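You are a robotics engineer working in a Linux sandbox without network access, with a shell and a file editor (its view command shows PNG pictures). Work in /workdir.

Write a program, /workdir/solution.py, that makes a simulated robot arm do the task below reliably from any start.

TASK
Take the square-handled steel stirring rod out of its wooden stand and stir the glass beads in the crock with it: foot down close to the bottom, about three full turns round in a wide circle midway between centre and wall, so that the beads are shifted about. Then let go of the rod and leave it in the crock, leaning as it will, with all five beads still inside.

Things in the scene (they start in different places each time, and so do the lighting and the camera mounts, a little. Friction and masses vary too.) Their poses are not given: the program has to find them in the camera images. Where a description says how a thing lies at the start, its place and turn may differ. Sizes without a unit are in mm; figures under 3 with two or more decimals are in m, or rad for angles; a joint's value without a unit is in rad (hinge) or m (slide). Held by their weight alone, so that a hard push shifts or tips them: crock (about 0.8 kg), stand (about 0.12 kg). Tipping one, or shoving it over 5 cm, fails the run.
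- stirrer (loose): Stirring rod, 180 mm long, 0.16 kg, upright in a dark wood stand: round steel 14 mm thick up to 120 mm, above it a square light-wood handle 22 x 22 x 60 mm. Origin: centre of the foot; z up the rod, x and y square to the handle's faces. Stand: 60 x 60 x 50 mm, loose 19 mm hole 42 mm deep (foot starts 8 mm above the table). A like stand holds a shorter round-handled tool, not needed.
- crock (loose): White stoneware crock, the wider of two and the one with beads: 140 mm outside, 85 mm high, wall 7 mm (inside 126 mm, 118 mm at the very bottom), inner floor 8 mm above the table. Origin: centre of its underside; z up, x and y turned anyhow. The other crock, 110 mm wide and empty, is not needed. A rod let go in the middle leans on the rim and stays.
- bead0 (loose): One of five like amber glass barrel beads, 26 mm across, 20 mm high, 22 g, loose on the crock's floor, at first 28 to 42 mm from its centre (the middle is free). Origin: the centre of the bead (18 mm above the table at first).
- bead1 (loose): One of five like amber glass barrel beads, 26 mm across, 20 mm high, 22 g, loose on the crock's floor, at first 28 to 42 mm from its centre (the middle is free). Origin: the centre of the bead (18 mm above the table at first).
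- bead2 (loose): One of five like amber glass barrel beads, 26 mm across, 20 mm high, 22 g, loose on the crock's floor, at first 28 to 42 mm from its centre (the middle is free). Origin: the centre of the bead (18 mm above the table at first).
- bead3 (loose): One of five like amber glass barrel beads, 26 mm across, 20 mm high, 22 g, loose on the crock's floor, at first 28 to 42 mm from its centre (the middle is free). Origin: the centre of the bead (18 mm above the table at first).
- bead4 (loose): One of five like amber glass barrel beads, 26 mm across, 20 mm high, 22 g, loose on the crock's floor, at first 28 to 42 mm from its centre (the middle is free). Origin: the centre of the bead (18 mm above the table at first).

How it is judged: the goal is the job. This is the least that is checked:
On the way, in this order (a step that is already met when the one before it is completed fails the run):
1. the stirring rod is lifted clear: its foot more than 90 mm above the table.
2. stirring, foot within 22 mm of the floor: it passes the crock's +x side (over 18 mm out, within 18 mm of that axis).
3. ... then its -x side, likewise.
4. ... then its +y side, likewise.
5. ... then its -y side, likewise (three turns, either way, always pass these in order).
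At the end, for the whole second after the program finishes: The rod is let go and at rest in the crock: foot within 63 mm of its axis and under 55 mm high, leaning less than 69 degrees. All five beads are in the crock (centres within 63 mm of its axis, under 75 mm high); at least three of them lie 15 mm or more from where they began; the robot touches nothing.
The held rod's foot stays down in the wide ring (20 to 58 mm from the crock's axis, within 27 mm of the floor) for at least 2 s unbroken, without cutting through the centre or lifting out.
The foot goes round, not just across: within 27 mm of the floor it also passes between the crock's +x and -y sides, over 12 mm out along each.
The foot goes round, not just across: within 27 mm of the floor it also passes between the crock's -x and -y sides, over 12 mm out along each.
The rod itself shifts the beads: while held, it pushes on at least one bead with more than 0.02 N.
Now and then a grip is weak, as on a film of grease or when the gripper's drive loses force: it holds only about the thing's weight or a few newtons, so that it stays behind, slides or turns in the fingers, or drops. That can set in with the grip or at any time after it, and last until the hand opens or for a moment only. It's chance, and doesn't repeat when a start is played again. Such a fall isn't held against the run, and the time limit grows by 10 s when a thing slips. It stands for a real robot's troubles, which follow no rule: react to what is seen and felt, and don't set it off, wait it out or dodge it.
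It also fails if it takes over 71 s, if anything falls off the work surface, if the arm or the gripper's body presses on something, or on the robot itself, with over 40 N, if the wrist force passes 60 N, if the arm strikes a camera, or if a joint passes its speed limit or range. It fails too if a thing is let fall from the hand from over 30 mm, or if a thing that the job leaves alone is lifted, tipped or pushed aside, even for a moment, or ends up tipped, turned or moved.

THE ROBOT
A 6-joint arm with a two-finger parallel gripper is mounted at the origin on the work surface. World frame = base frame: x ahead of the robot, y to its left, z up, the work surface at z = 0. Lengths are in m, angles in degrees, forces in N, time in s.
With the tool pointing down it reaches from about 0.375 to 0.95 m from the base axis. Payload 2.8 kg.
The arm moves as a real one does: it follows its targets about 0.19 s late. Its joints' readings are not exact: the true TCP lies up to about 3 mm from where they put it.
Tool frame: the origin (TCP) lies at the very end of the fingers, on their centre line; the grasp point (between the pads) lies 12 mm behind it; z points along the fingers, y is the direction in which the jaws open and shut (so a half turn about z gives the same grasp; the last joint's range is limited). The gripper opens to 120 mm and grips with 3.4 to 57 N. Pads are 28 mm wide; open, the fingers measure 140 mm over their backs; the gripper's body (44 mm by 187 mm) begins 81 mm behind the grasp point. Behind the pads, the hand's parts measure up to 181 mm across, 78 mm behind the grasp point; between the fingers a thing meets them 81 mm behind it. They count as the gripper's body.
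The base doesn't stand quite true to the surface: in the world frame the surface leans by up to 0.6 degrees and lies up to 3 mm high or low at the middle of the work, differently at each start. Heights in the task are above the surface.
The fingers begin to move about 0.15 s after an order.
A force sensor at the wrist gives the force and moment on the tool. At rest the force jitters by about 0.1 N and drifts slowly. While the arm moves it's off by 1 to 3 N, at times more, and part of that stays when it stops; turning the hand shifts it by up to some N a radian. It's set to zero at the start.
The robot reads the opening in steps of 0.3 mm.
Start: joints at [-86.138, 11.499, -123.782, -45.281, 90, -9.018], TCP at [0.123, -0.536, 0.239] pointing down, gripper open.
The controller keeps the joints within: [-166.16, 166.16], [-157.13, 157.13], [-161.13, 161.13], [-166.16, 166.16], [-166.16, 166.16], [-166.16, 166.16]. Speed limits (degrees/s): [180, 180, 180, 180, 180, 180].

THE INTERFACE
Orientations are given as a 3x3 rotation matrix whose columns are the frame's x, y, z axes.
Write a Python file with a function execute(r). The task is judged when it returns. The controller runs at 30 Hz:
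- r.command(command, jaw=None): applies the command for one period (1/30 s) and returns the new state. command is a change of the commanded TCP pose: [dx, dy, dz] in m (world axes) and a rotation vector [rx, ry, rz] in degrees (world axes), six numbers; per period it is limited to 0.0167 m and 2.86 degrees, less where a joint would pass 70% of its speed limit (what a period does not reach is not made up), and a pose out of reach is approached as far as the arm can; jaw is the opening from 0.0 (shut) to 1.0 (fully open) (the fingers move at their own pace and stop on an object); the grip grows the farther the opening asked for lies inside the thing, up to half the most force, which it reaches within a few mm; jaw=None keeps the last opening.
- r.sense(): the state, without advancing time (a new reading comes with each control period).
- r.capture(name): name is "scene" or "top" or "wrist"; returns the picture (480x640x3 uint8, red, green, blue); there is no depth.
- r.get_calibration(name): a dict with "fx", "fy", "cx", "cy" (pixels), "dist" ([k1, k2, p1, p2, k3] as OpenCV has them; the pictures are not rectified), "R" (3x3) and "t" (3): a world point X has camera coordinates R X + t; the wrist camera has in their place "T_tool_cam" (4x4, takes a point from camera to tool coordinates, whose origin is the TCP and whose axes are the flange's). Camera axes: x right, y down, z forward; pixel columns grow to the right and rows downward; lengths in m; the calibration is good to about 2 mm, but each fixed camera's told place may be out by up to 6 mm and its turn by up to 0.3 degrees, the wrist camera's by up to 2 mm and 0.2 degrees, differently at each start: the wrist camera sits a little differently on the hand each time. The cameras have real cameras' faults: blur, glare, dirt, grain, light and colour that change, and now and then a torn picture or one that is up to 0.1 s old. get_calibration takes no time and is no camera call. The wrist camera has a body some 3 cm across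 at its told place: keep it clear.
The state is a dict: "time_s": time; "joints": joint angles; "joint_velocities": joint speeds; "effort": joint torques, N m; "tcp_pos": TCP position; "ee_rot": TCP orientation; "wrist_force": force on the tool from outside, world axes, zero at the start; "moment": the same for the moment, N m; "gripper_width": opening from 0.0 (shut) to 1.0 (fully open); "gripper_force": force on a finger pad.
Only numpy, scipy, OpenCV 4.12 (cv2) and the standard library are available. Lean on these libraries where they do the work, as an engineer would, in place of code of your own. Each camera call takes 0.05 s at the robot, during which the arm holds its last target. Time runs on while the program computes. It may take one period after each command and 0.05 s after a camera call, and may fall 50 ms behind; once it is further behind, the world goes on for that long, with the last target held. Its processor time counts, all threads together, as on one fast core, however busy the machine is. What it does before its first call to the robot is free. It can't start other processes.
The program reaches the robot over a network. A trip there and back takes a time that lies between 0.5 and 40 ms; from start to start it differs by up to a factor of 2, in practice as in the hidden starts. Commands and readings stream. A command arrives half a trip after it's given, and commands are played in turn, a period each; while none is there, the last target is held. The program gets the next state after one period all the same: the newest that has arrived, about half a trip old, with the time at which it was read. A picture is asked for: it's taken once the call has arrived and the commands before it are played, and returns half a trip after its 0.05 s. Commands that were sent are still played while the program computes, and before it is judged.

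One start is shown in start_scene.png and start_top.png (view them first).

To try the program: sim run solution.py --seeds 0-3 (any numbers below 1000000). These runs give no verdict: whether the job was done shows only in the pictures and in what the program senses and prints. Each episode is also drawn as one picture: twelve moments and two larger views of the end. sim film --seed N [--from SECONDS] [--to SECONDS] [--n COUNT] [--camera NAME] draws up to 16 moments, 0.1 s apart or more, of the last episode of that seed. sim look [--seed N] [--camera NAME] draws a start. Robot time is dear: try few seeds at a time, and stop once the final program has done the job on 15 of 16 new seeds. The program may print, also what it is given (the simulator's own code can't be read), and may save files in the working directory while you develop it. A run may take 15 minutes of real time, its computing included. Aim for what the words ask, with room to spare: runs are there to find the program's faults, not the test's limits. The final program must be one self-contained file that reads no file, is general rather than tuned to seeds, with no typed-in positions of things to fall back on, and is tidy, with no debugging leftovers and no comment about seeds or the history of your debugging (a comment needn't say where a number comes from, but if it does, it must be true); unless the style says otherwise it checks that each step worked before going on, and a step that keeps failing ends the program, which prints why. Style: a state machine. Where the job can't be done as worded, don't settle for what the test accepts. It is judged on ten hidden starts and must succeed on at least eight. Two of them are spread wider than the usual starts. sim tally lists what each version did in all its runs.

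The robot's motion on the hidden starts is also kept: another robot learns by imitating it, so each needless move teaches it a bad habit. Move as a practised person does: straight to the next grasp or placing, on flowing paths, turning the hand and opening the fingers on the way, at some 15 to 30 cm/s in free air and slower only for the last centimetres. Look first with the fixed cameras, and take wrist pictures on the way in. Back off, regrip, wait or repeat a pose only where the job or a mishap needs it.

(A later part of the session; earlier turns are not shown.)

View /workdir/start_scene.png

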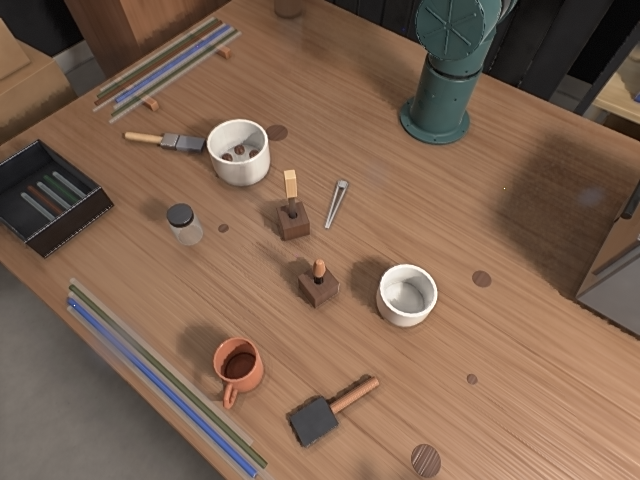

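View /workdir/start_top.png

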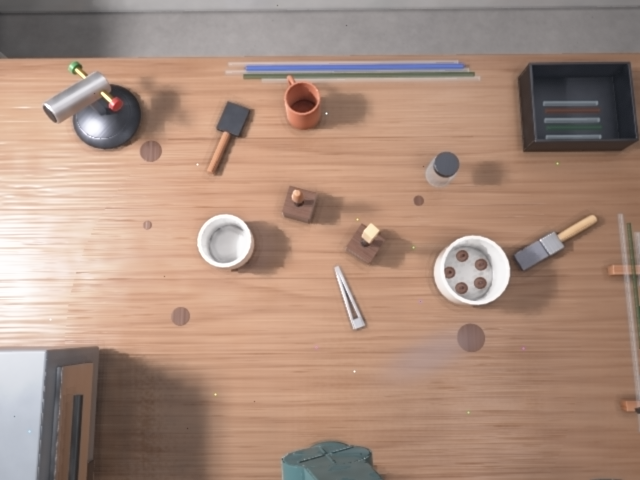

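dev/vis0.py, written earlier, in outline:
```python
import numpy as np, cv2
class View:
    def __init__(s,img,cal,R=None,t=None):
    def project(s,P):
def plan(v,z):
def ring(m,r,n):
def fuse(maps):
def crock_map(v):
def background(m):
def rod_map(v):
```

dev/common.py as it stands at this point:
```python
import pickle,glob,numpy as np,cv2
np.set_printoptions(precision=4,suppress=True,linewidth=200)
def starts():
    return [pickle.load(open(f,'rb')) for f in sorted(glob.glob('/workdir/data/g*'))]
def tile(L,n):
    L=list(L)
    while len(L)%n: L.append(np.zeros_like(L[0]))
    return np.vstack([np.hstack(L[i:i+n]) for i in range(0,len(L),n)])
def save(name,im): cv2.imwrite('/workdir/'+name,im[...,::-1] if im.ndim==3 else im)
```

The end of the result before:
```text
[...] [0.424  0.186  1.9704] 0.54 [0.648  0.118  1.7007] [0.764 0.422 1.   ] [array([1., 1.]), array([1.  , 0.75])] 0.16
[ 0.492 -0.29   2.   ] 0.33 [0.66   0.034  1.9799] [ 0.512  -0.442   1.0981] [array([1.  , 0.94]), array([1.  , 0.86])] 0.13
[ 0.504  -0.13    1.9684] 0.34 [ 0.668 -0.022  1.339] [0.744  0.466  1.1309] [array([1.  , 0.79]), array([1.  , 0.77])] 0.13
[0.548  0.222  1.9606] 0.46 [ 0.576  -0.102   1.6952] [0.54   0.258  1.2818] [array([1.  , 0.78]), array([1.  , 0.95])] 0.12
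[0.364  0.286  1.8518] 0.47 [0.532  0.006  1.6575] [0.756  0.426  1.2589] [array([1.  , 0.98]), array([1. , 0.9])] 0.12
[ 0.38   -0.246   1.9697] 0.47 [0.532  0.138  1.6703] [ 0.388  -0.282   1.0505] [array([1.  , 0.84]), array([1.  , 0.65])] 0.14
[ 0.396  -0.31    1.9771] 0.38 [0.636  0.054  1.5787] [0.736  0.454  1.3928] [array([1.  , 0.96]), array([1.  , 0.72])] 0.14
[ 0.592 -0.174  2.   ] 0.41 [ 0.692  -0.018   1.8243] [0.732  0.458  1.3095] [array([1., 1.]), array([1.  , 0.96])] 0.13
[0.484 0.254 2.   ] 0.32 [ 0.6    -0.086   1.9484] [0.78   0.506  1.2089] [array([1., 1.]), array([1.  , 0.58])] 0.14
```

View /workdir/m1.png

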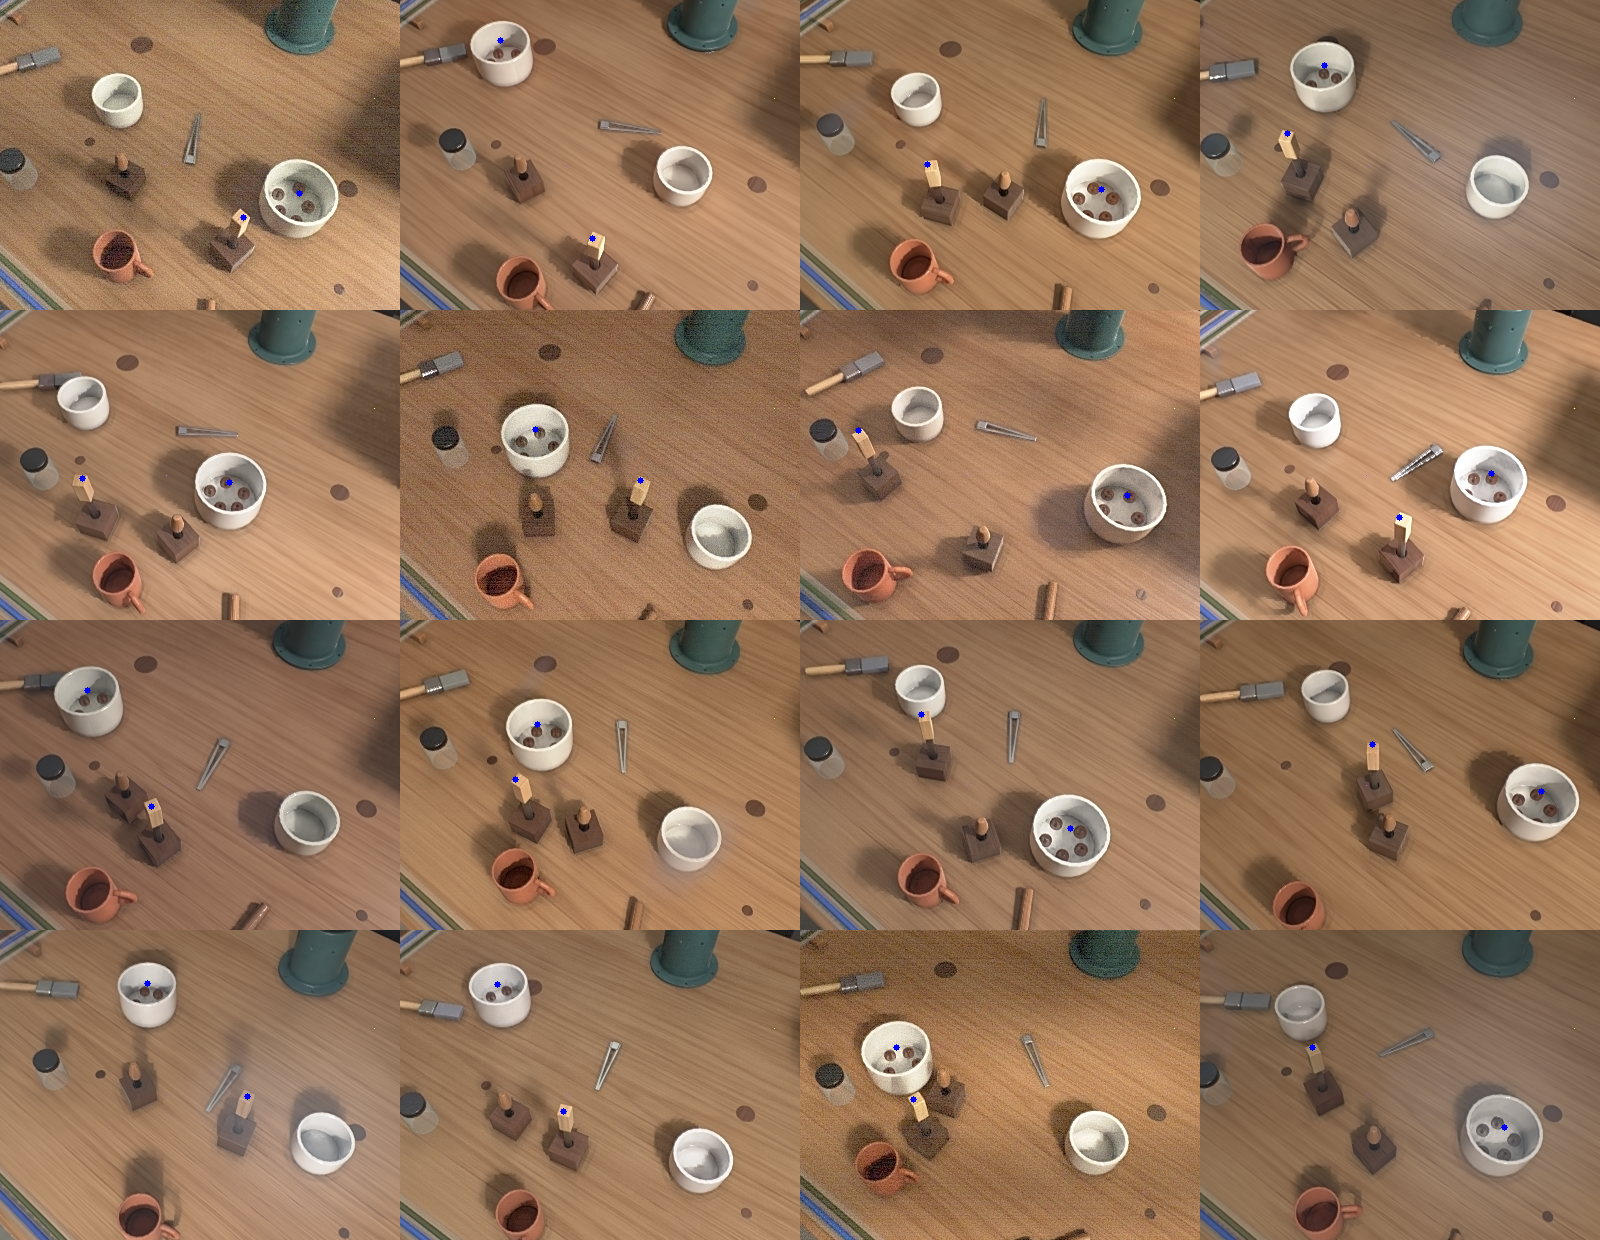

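```bash
cd /workdir/dev; cat > edge.py <<'E'
from vis0 import *
from scipy.spatial.transform import Rotation as Rot
def box_edges(hw,z0,z1):
    out=[];E=np.eye(3);half=np.array([hw,hw,(z1-z0)/2]);mid=np.array([0,0,(z0+z1)/2])
    for k in range(3):
        i,j=(k+1)%3,(k+2)%3
        for a in(-1,1):
            for b in(-1,1):
                out.append((mid+a*half[i]*E[i]+b*half[j]*E[j],half[k]*E[k],a*E[i],b*E[j]))
    return [np.array(x) for x in zip(*out)]
HM,HD,HN1,HN2=box_edges(.011,.12,.18)
def across(v,A,B,d,n=5):
    a,b=v.project(A),v.project(B);t=b-a;L=np.linalg.norm(t,axis=-1)
    nr=t[...,::-1]*np.float32([1,-1])/(L[...,None]+1e-3)*d
    P=a[...,None,:]+t[...,None,:]*np.linspace(.12,.88,n,dtype=np.float32)[:,None]
    def S(Q): return cv2.remap(v.log,Q.reshape(len(Q),-1,2),None,cv2.INTER_LINEAR,borderMode=cv2.BORDER_REPLICATE).reshape(*Q.shape[:-1],3)
    D=(S(P+nr[...,None,:])-S(P-nr[...,None,:])).mean(-2)
    return np.linalg.norm(D,axis=-1),L
def rod_score(v,p,R,d):
    Rt=R.transpose(0,2,1)
    eye=np.einsum('nij,nj->ni',Rt,v.eye-p)
    ray=eye[:,None]-HM
    f1=(ray*HN1).sum(-1)>0;f2=(ray*HN2).sum(-1)>0
    w=(f1^f2)+.5*(f1&f2)
    c,L=across(v,p[:,None]+(HM-HD)@Rt,p[:,None]+(HM+HD)@Rt,d)
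    w=w*np.sqrt(L)
    return (w*c/(c+.4)).sum(1)/w.sum(1)
def search(f,x,s,n=200,it=6,d0=3,d1=1.2,seed=0):
    g=np.random.default_rng(seed);x=np.array(x,float);C=np.diag(np.array(s,float)**2)
    for d in np.geomspace(d0,d1,it):
        X=g.multivariate_normal(x,C,n,method='cholesky');X[0]=x
        q=f(X,np.float32(d));o=np.argsort(-q)[:n//10]
        x=X[o[:5]].mean(0);C=.8*(X[o]-x).T@(X[o]-x)/len(o)+.1*C
    return x,f(x[None],np.float32(d1))[0]
def upright(X):
    return np.c_[X[:,:2],np.full(len(X),.008)],Rot.from_euler('z',X[:,2]).as_matrix()
def draw(v,p,R,im,k=1,o=(0,0)):
    for m,h in zip(HM,HD):
        u=(v.project(np.array([p+R@(m-h),p+R@(m+h)]))+.5-o)*k-.5
        cv2.line(im,tuple((u[0]*16).astype(int)),tuple((u[1]*16).astype(int)),(0,0,255),1,cv2.LINE_AA,4)
if __name__=='__main__':
    from common import *
    import time
    T=[]
    for d in starts():
        V=[View(d['img'][n][0],d['cal'][n]) for n in('top','scene')]
        r=peaks(fuse([rod_map(v) for v in V]),3)
        t=time.process_time()
        for j,c in enumerate(r):
          o=[]
          for v in V:
            x,q=search(lambda X,d:rod_score(v,*upright(X),d),[*c[:2],0],[.005,.005,.6],n=400)
            o+=[*(x[:2]-c[:2])*1000,np.degrees(x[2])%90,q]
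            if j==0:
                p,R=upright(x[None]);u=v.project(p[0]+[0,0,.14]).astype(int)-25
                im=cv2.resize(v.img[u[1]:u[1]+50,u[0]:u[0]+50],None,fx=4,fy=4,interpolation=cv2.INTER_CUBIC)
                draw(v,p[0],R[0],im,4,u);T.append(im)
          print(' '*j*3,np.round(o,2))
    print(time.process_time()-t)
    save('m1.png',tile(T,8))
E
OMP_NUM_THREADS=1 python3 edge.py
```

View /workdir/m1.png

```text
 [ -2.63 -15.02  47.48   0.39   1.65  -3.    83.1    0.6 ]
    [-15.43  13.57  86.59   0.19 -17.83   4.77  12.19   0.34]
       [ 4.64  0.46  8.38  0.4   8.04 -9.51 23.63  0.07]
 [-0.57  0.08 19.8   0.44 -1.45  6.67 17.35  0.56]
    [  5.75  -0.42  26.73   0.41 -12.23   5.43  27.7    0.05]
       [-27.42   4.69  29.78   0.32  12.63   5.18  39.4    0.44]
 [ 5.37  1.39 51.34  0.51 -2.91  5.91 47.28  0.62]
    [14.39 -0.02 44.39  0.55  0.86 -1.75 25.33  0.06]
       [ 9.91 24.58 52.76  0.38 -6.27 -0.95 11.23  0.24]
 [-4.54  6.25 12.    0.46  4.93  1.2  20.67  0.53]
    [-14.25   6.09  73.62   0.41  45.73  -0.95  11.13   0.09]
       [15.75  3.94 26.73  0.33 28.63 15.91 17.39  0.09]
 [ 2.55 -1.53 14.3   0.54  4.48 -2.37 24.25  0.47]
    [-20.6  -14.5   38.85   0.37  10.61   6.14  17.13   0.29]
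       [-37.1    8.71  50.94   0.38   5.68  14.83  20.05   0.29]
 [ 0.53  5.06 23.86  0.34  3.22  4.56 10.83  0.62]
    [ 4.37  2.3  42.35  0.41 17.07  5.61 45.58  0.06]
       [  0.59  10.1   77.24   0.26   0.5  -13.5   53.08   0.37]
 [ 1.66  6.29 72.29  0.63  3.9   7.75 64.41  0.58]
    [-31.69   3.32  78.17   0.36 -11.32  -2.21  38.71   0.38]
       [ -0.74 -12.86  57.14   0.36  -6.08  -1.07  22.8    0.07]
 [-5.63  3.31 11.26  0.6  -0.39  6.01 18.4   0.53]
    [ 14.71   4.62  32.1    0.63 -15.34 -16.86   6.39   0.1 ]
       [ 14.35 -33.89  71.66   0.44  16.41   5.01  76.4    0.02]
 [-0.32 -2.63 54.77  0.51 -3.   -0.61 73.98  0.43]
    [  2.88 -14.52  85.22   0.38  -6.97 -26.45   3.14   0.27]
       [ 6.29 -1.51 61.59  0.45 13.68 -2.96 21.24  0.13]
 [ 5.49  3.44  2.45  0.47 -3.88  4.94 88.72  0.54]
    [-1.52 -4.67 43.77  0.32  9.34 -7.49 29.94  0.1 ]
       [-4.17 28.54 11.48  0.18  6.63 10.8  15.98  0.24]
 [-1.88  1.55 52.48  0.54 -0.66  5.96 48.65  0.48]
    [-21.91  -7.05  79.21   0.22   1.47 -12.52  29.83   0.25]
       [ 13.66   5.16  62.06   0.37 -17.12 -48.91  53.35   0.27]
 [-0.31  5.52 41.41  0.33  5.95  4.44 20.4   0.42]
    [17.85  3.68 73.71  0.24 42.33  4.34 79.95  0.13]
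       [ 4.43  5.81 34.97  0.26 20.91  9.41 72.58  0.28]
 [-3.73 -0.24 24.31  0.39 -0.09 -1.9  13.21  0.41]
    [-38.28   1.53  35.99   0.19   0.77  -5.16  20.79   0.16]
       [  5.46  -3.07  57.32   0.42  16.54 -48.17  33.18   0.21]
 [ 2.71  2.8  12.24  0.42 -4.49 -0.42 24.59  0.56]
    [  7.11  10.71  81.53   0.23   4.61 -44.15   3.91   0.15]
       [14.35 -6.77 45.94  0.32 24.23  7.69 59.13  0.22]
 [-3.37  3.05 87.92  0.5  -4.39  2.17 62.8   0.62]
    [ 1.26  9.74 62.55  0.41 -8.22 -2.75 10.59  0.14]
       [  0.5   -1.35  89.61   0.27 -17.64   2.57  41.58   0.41]
 [ 1.08  3.67 67.5   0.38  2.12  3.36 18.35  0.31]
    [-26.79  27.41  83.11   0.37  13.16  -1.81  14.71   0.08]
       [ -6.54 -12.3   81.37   0.37   8.1   -0.51  17.47   0.07]
0.16257566400000023
```

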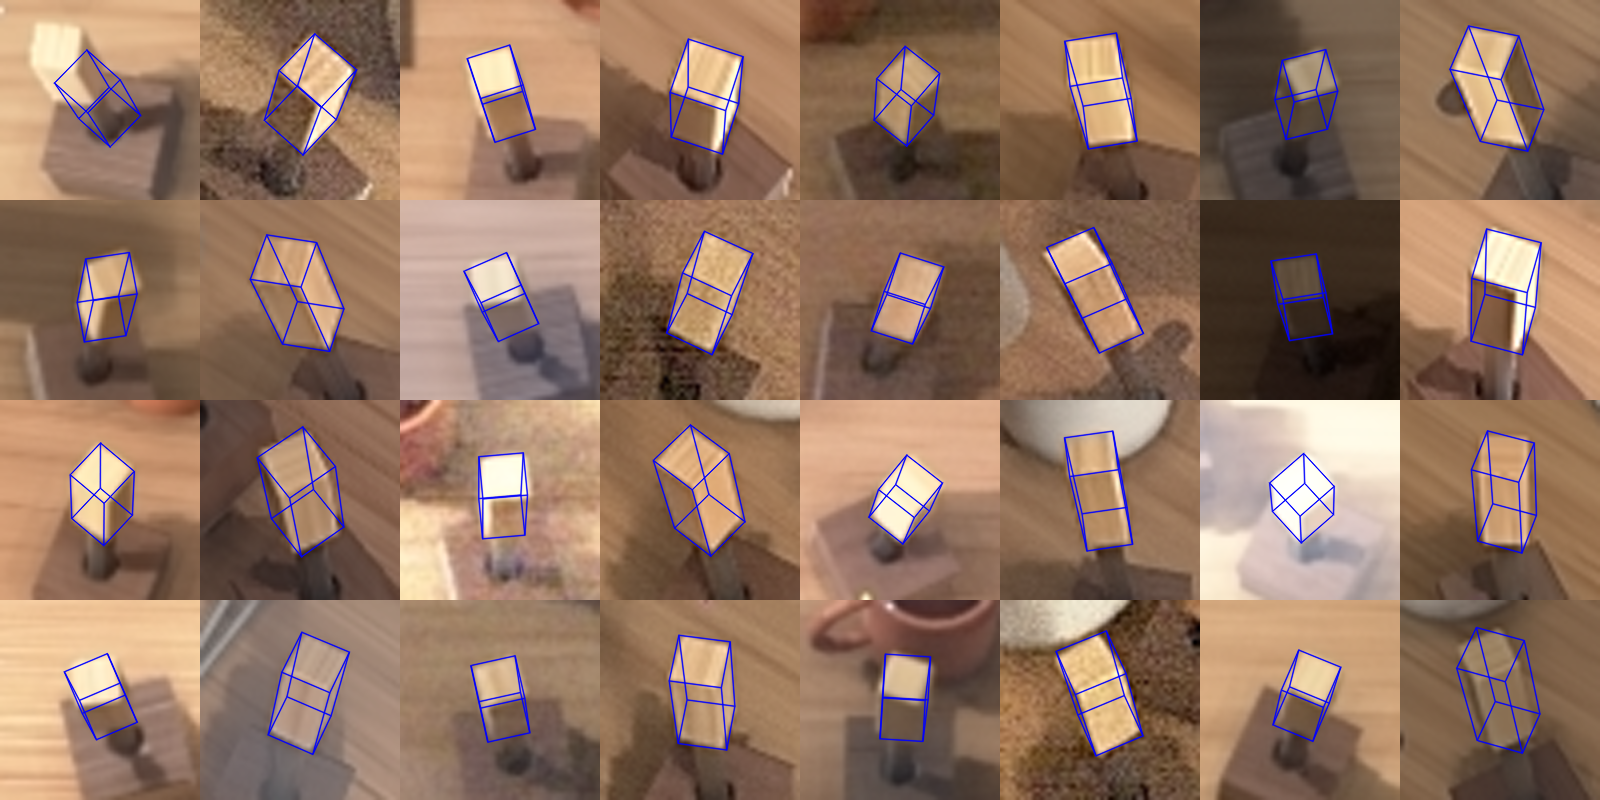

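```bash
cd /workdir/dev; cat > rec.py <<'E'

import pickle as _pk, time as _tm
class _Rec:
    def __init__(s,r): s.r=r; s.log=[]; s.pics=[]; s.notes=[]
    def command(s,c,jaw=None):
        st=s.r.command(c,jaw); s.log.append((np.array(c),jaw,st)); return st
    def sense(s): return s.r.sense()
    def get_calibration(s,n): return s.r.get_calibration(n)
    def capture(s,n):
        a=s.r.sense(); im=s.r.capture(n); s.pics.append((n,im,a,s.r.sense(),len(s.log))); return im
_exec=execute
def execute(r):
    q=_Rec(r)
    try: _exec(q)
    finally:
        name='/workdir/data/r%d.pkl'%(_tm.time()*1000%1e9); print(name)
        _pk.dump(dict(log=q.log,pics=q.pics,notes=q.notes,cal={n:r.get_calibration(n) for n in('top','scene','wrist')}),open(name,'wb'))
E
cat > proto_body.py <<'E'
def down(yaw): return Rot.from_euler('z',yaw)*Rot.from_euler('x',np.pi)
def execute(r):
    V=[View(r.capture(n),r.get_calibration(n)) for n in('top','scene')]
    c=peaks(fuse([crock_map(v) for v in V]))[0,:2];q=peaks(fuse([rod_map(v) for v in V]))[0,:2]
    f=lambda X,d:rod_score(V[0],*upright(X[:,[0,1,4]]),d)+rod_score(V[1],*upright(X[:,2:]),d)
    x,_=search(f,[*q,*q,0],[.004]*4+[.6],n=600,it=8,d0=2)
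    q=(x[:2]+x[2:4])/2; az=np.arctan2(q[1],q[0]); yaw=az+(x[4]-az+np.pi/4)%(np.pi/2)-np.pi/4
    print(c,q,np.degrees(yaw))
    S={'p':np.array([.123,-.536,.239]),'R':down(np.radians(-77.12))}
    def step(p,R,jaw=None):
        s=r.command([*(p-S['p']),*(R*S['R'].inv()).as_rotvec(degrees=True)],jaw);S['p']=p;S['R']=R;return s
    def go(p,R,T,jaw=None,snap=0,bow=0):
        p0,R0=S['p'],S['R'];n=int(T*30);rv=(R*R0.inv()).as_rotvec()
        for i in range(1,n+1):
            u=i/n;u=u*u*(3-2*u)
            step(p0+(np.array(p)-p0)*u+np.array([bow,0,0])*np.sin(np.pi*u),Rot.from_rotvec(rv*u)*R0,jaw)
            if snap and i%snap==0: r.capture('wrist')
    def hold(T,jaw=None):
        go(S['p'],S['R'],T,jaw)
    R=down(yaw)
    go([*q,.27],R,3.2,.55,snap=12,bow=.06);hold(.5);r.capture('wrist')
    go([*q,.145],R,1,snap=8);hold(.4);r.capture('wrist')
    hold(1.,0);r.capture('wrist')
    go([*q,.275],R,1,snap=15)
    go([*c,.275],R,1.8,snap=12);hold(.4);r.capture('wrist')
    go([*c,.155],R,1,snap=10)
    for i in range(1,211):
        a=i/60*2*np.pi;rad=.034*min(1,i/20,(210-i)/20)
        step(np.array([*(c+rad*np.array([np.cos(a),np.sin(a)])),.155]),R)
        if i%30==0:r.capture('wrist')
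    tilt=Rot.from_rotvec(R.apply([0,1,0])*np.radians(30))
    go(np.array([*c,.013])+tilt.apply([0,0,.137]),tilt*R,1.2);hold(.3);r.capture('wrist')
    hold(.7,.55);r.capture('wrist')
    go(S['p']+tilt.apply([0,0,.1]),S['R'],1,snap=10);hold(.4)
    for n in('top','scene','wrist'):r.capture(n)
E
(sed '/^if __name__/,$d' vis0.py; sed '/^if __name__/,$d' edge.py | tail -n +2; cat proto_body.py rec.py) > proto.py; cd ..; sim run dev/proto.py --seeds 0-2
```

```text
seed 0: ran (24.56 s, 0.26 s of it while the program computed)
  peaks (forces smoothed over 0.04 s; joint_speed as a share of its limit): {'wrist_N': 2.89, 'joint_speed': 0.48}
  printed:
    [0.46  0.246] [0.61620708 0.19680064] -8.940285847326113
    /workdir/data/r219508752.pkl
seed 1: ran (24.4 s, 0.11 s of it while the program computed)
  peaks (forces smoothed over 0.04 s; joint_speed as a share of its limit): {'wrist_N': 3.7, 'joint_speed': 0.38}
  printed:
    [ 0.42  -0.202] [ 0.64026114 -0.09049375] 19.507218165673795
    /workdir/data/r219511494.pkl
seed 2: ran (24.68 s, 0.39 s of it while the program computed)
  peaks (forces smoothed over 0.04 s; joint_speed as a share of its limit): {'wrist_N': 2.82, 'joint_speed': 0.22}
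  printed:
    [0.476 0.234] [ 0.66860552 -0.01502681] -45.83422224579552
    /workdir/data/r219507626.pkl
seed 0 drawn, picture: /workdir/pics/film_19_0.png
seed 1 drawn, picture: /workdir/pics/film_19_1.png
seed 2 drawn, picture: /workdir/pics/film_19_2.png
3 run
```

View /workdir/pics/film_19_0.png

```bash
cd /workdir/dev; python3 -c "
from common import *
for k,f in enumerate(['219508752','219511494','219507626']):
  d=pickle.load(open(f'../data/r{f}.pkl','rb'))
  L=[]
  for i,p in enumerate(d['pics']):
    if i<5: continue
    im=cv2.resize(p[1],(320,240),interpolation=cv2.INTER_AREA);cv2.putText(im,'%d %.2f'%(i,p[3]['time_s']),(5,20),0,.6,(0,255,0),2);L.append(im)
  save(f'm{k+1}.png',tile(L,6))
"; python3 -c "import matplotlib;print(matplotlib.__version__)"
```

View /workdir/m1.png

View /workdir/m2.png

View /workdir/m3.png

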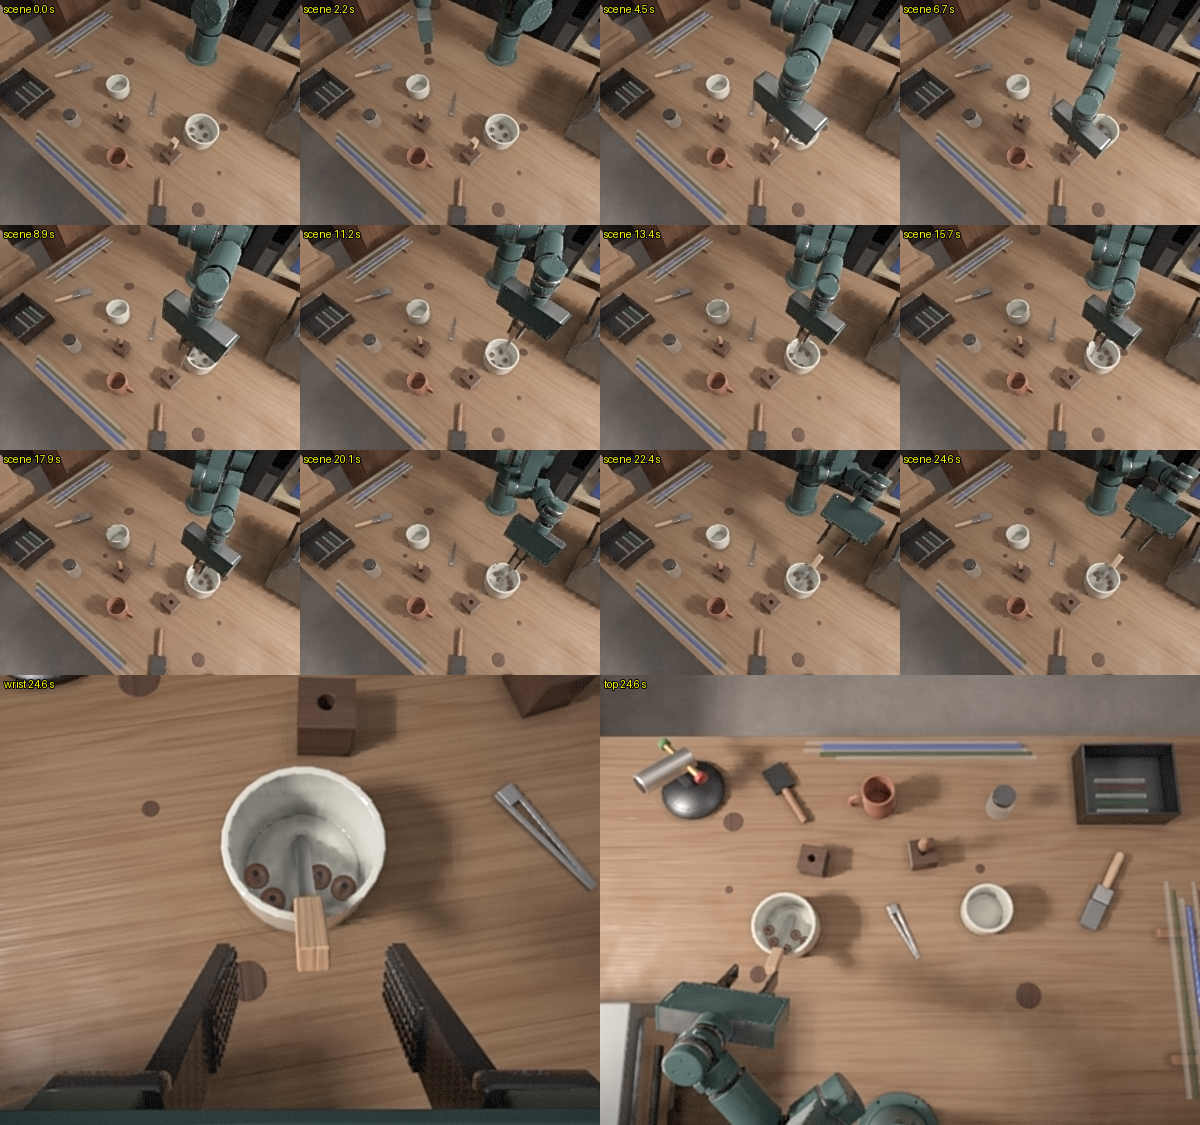

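```text
Traceback (most recent call last):
  File "<string>", line 1, in <module>
    import matplotlib;print(matplotlib.__version__)
    ^^^^^^^^^^^^^^^^^
ModuleNotFoundError: No module named 'matplotlib'
```

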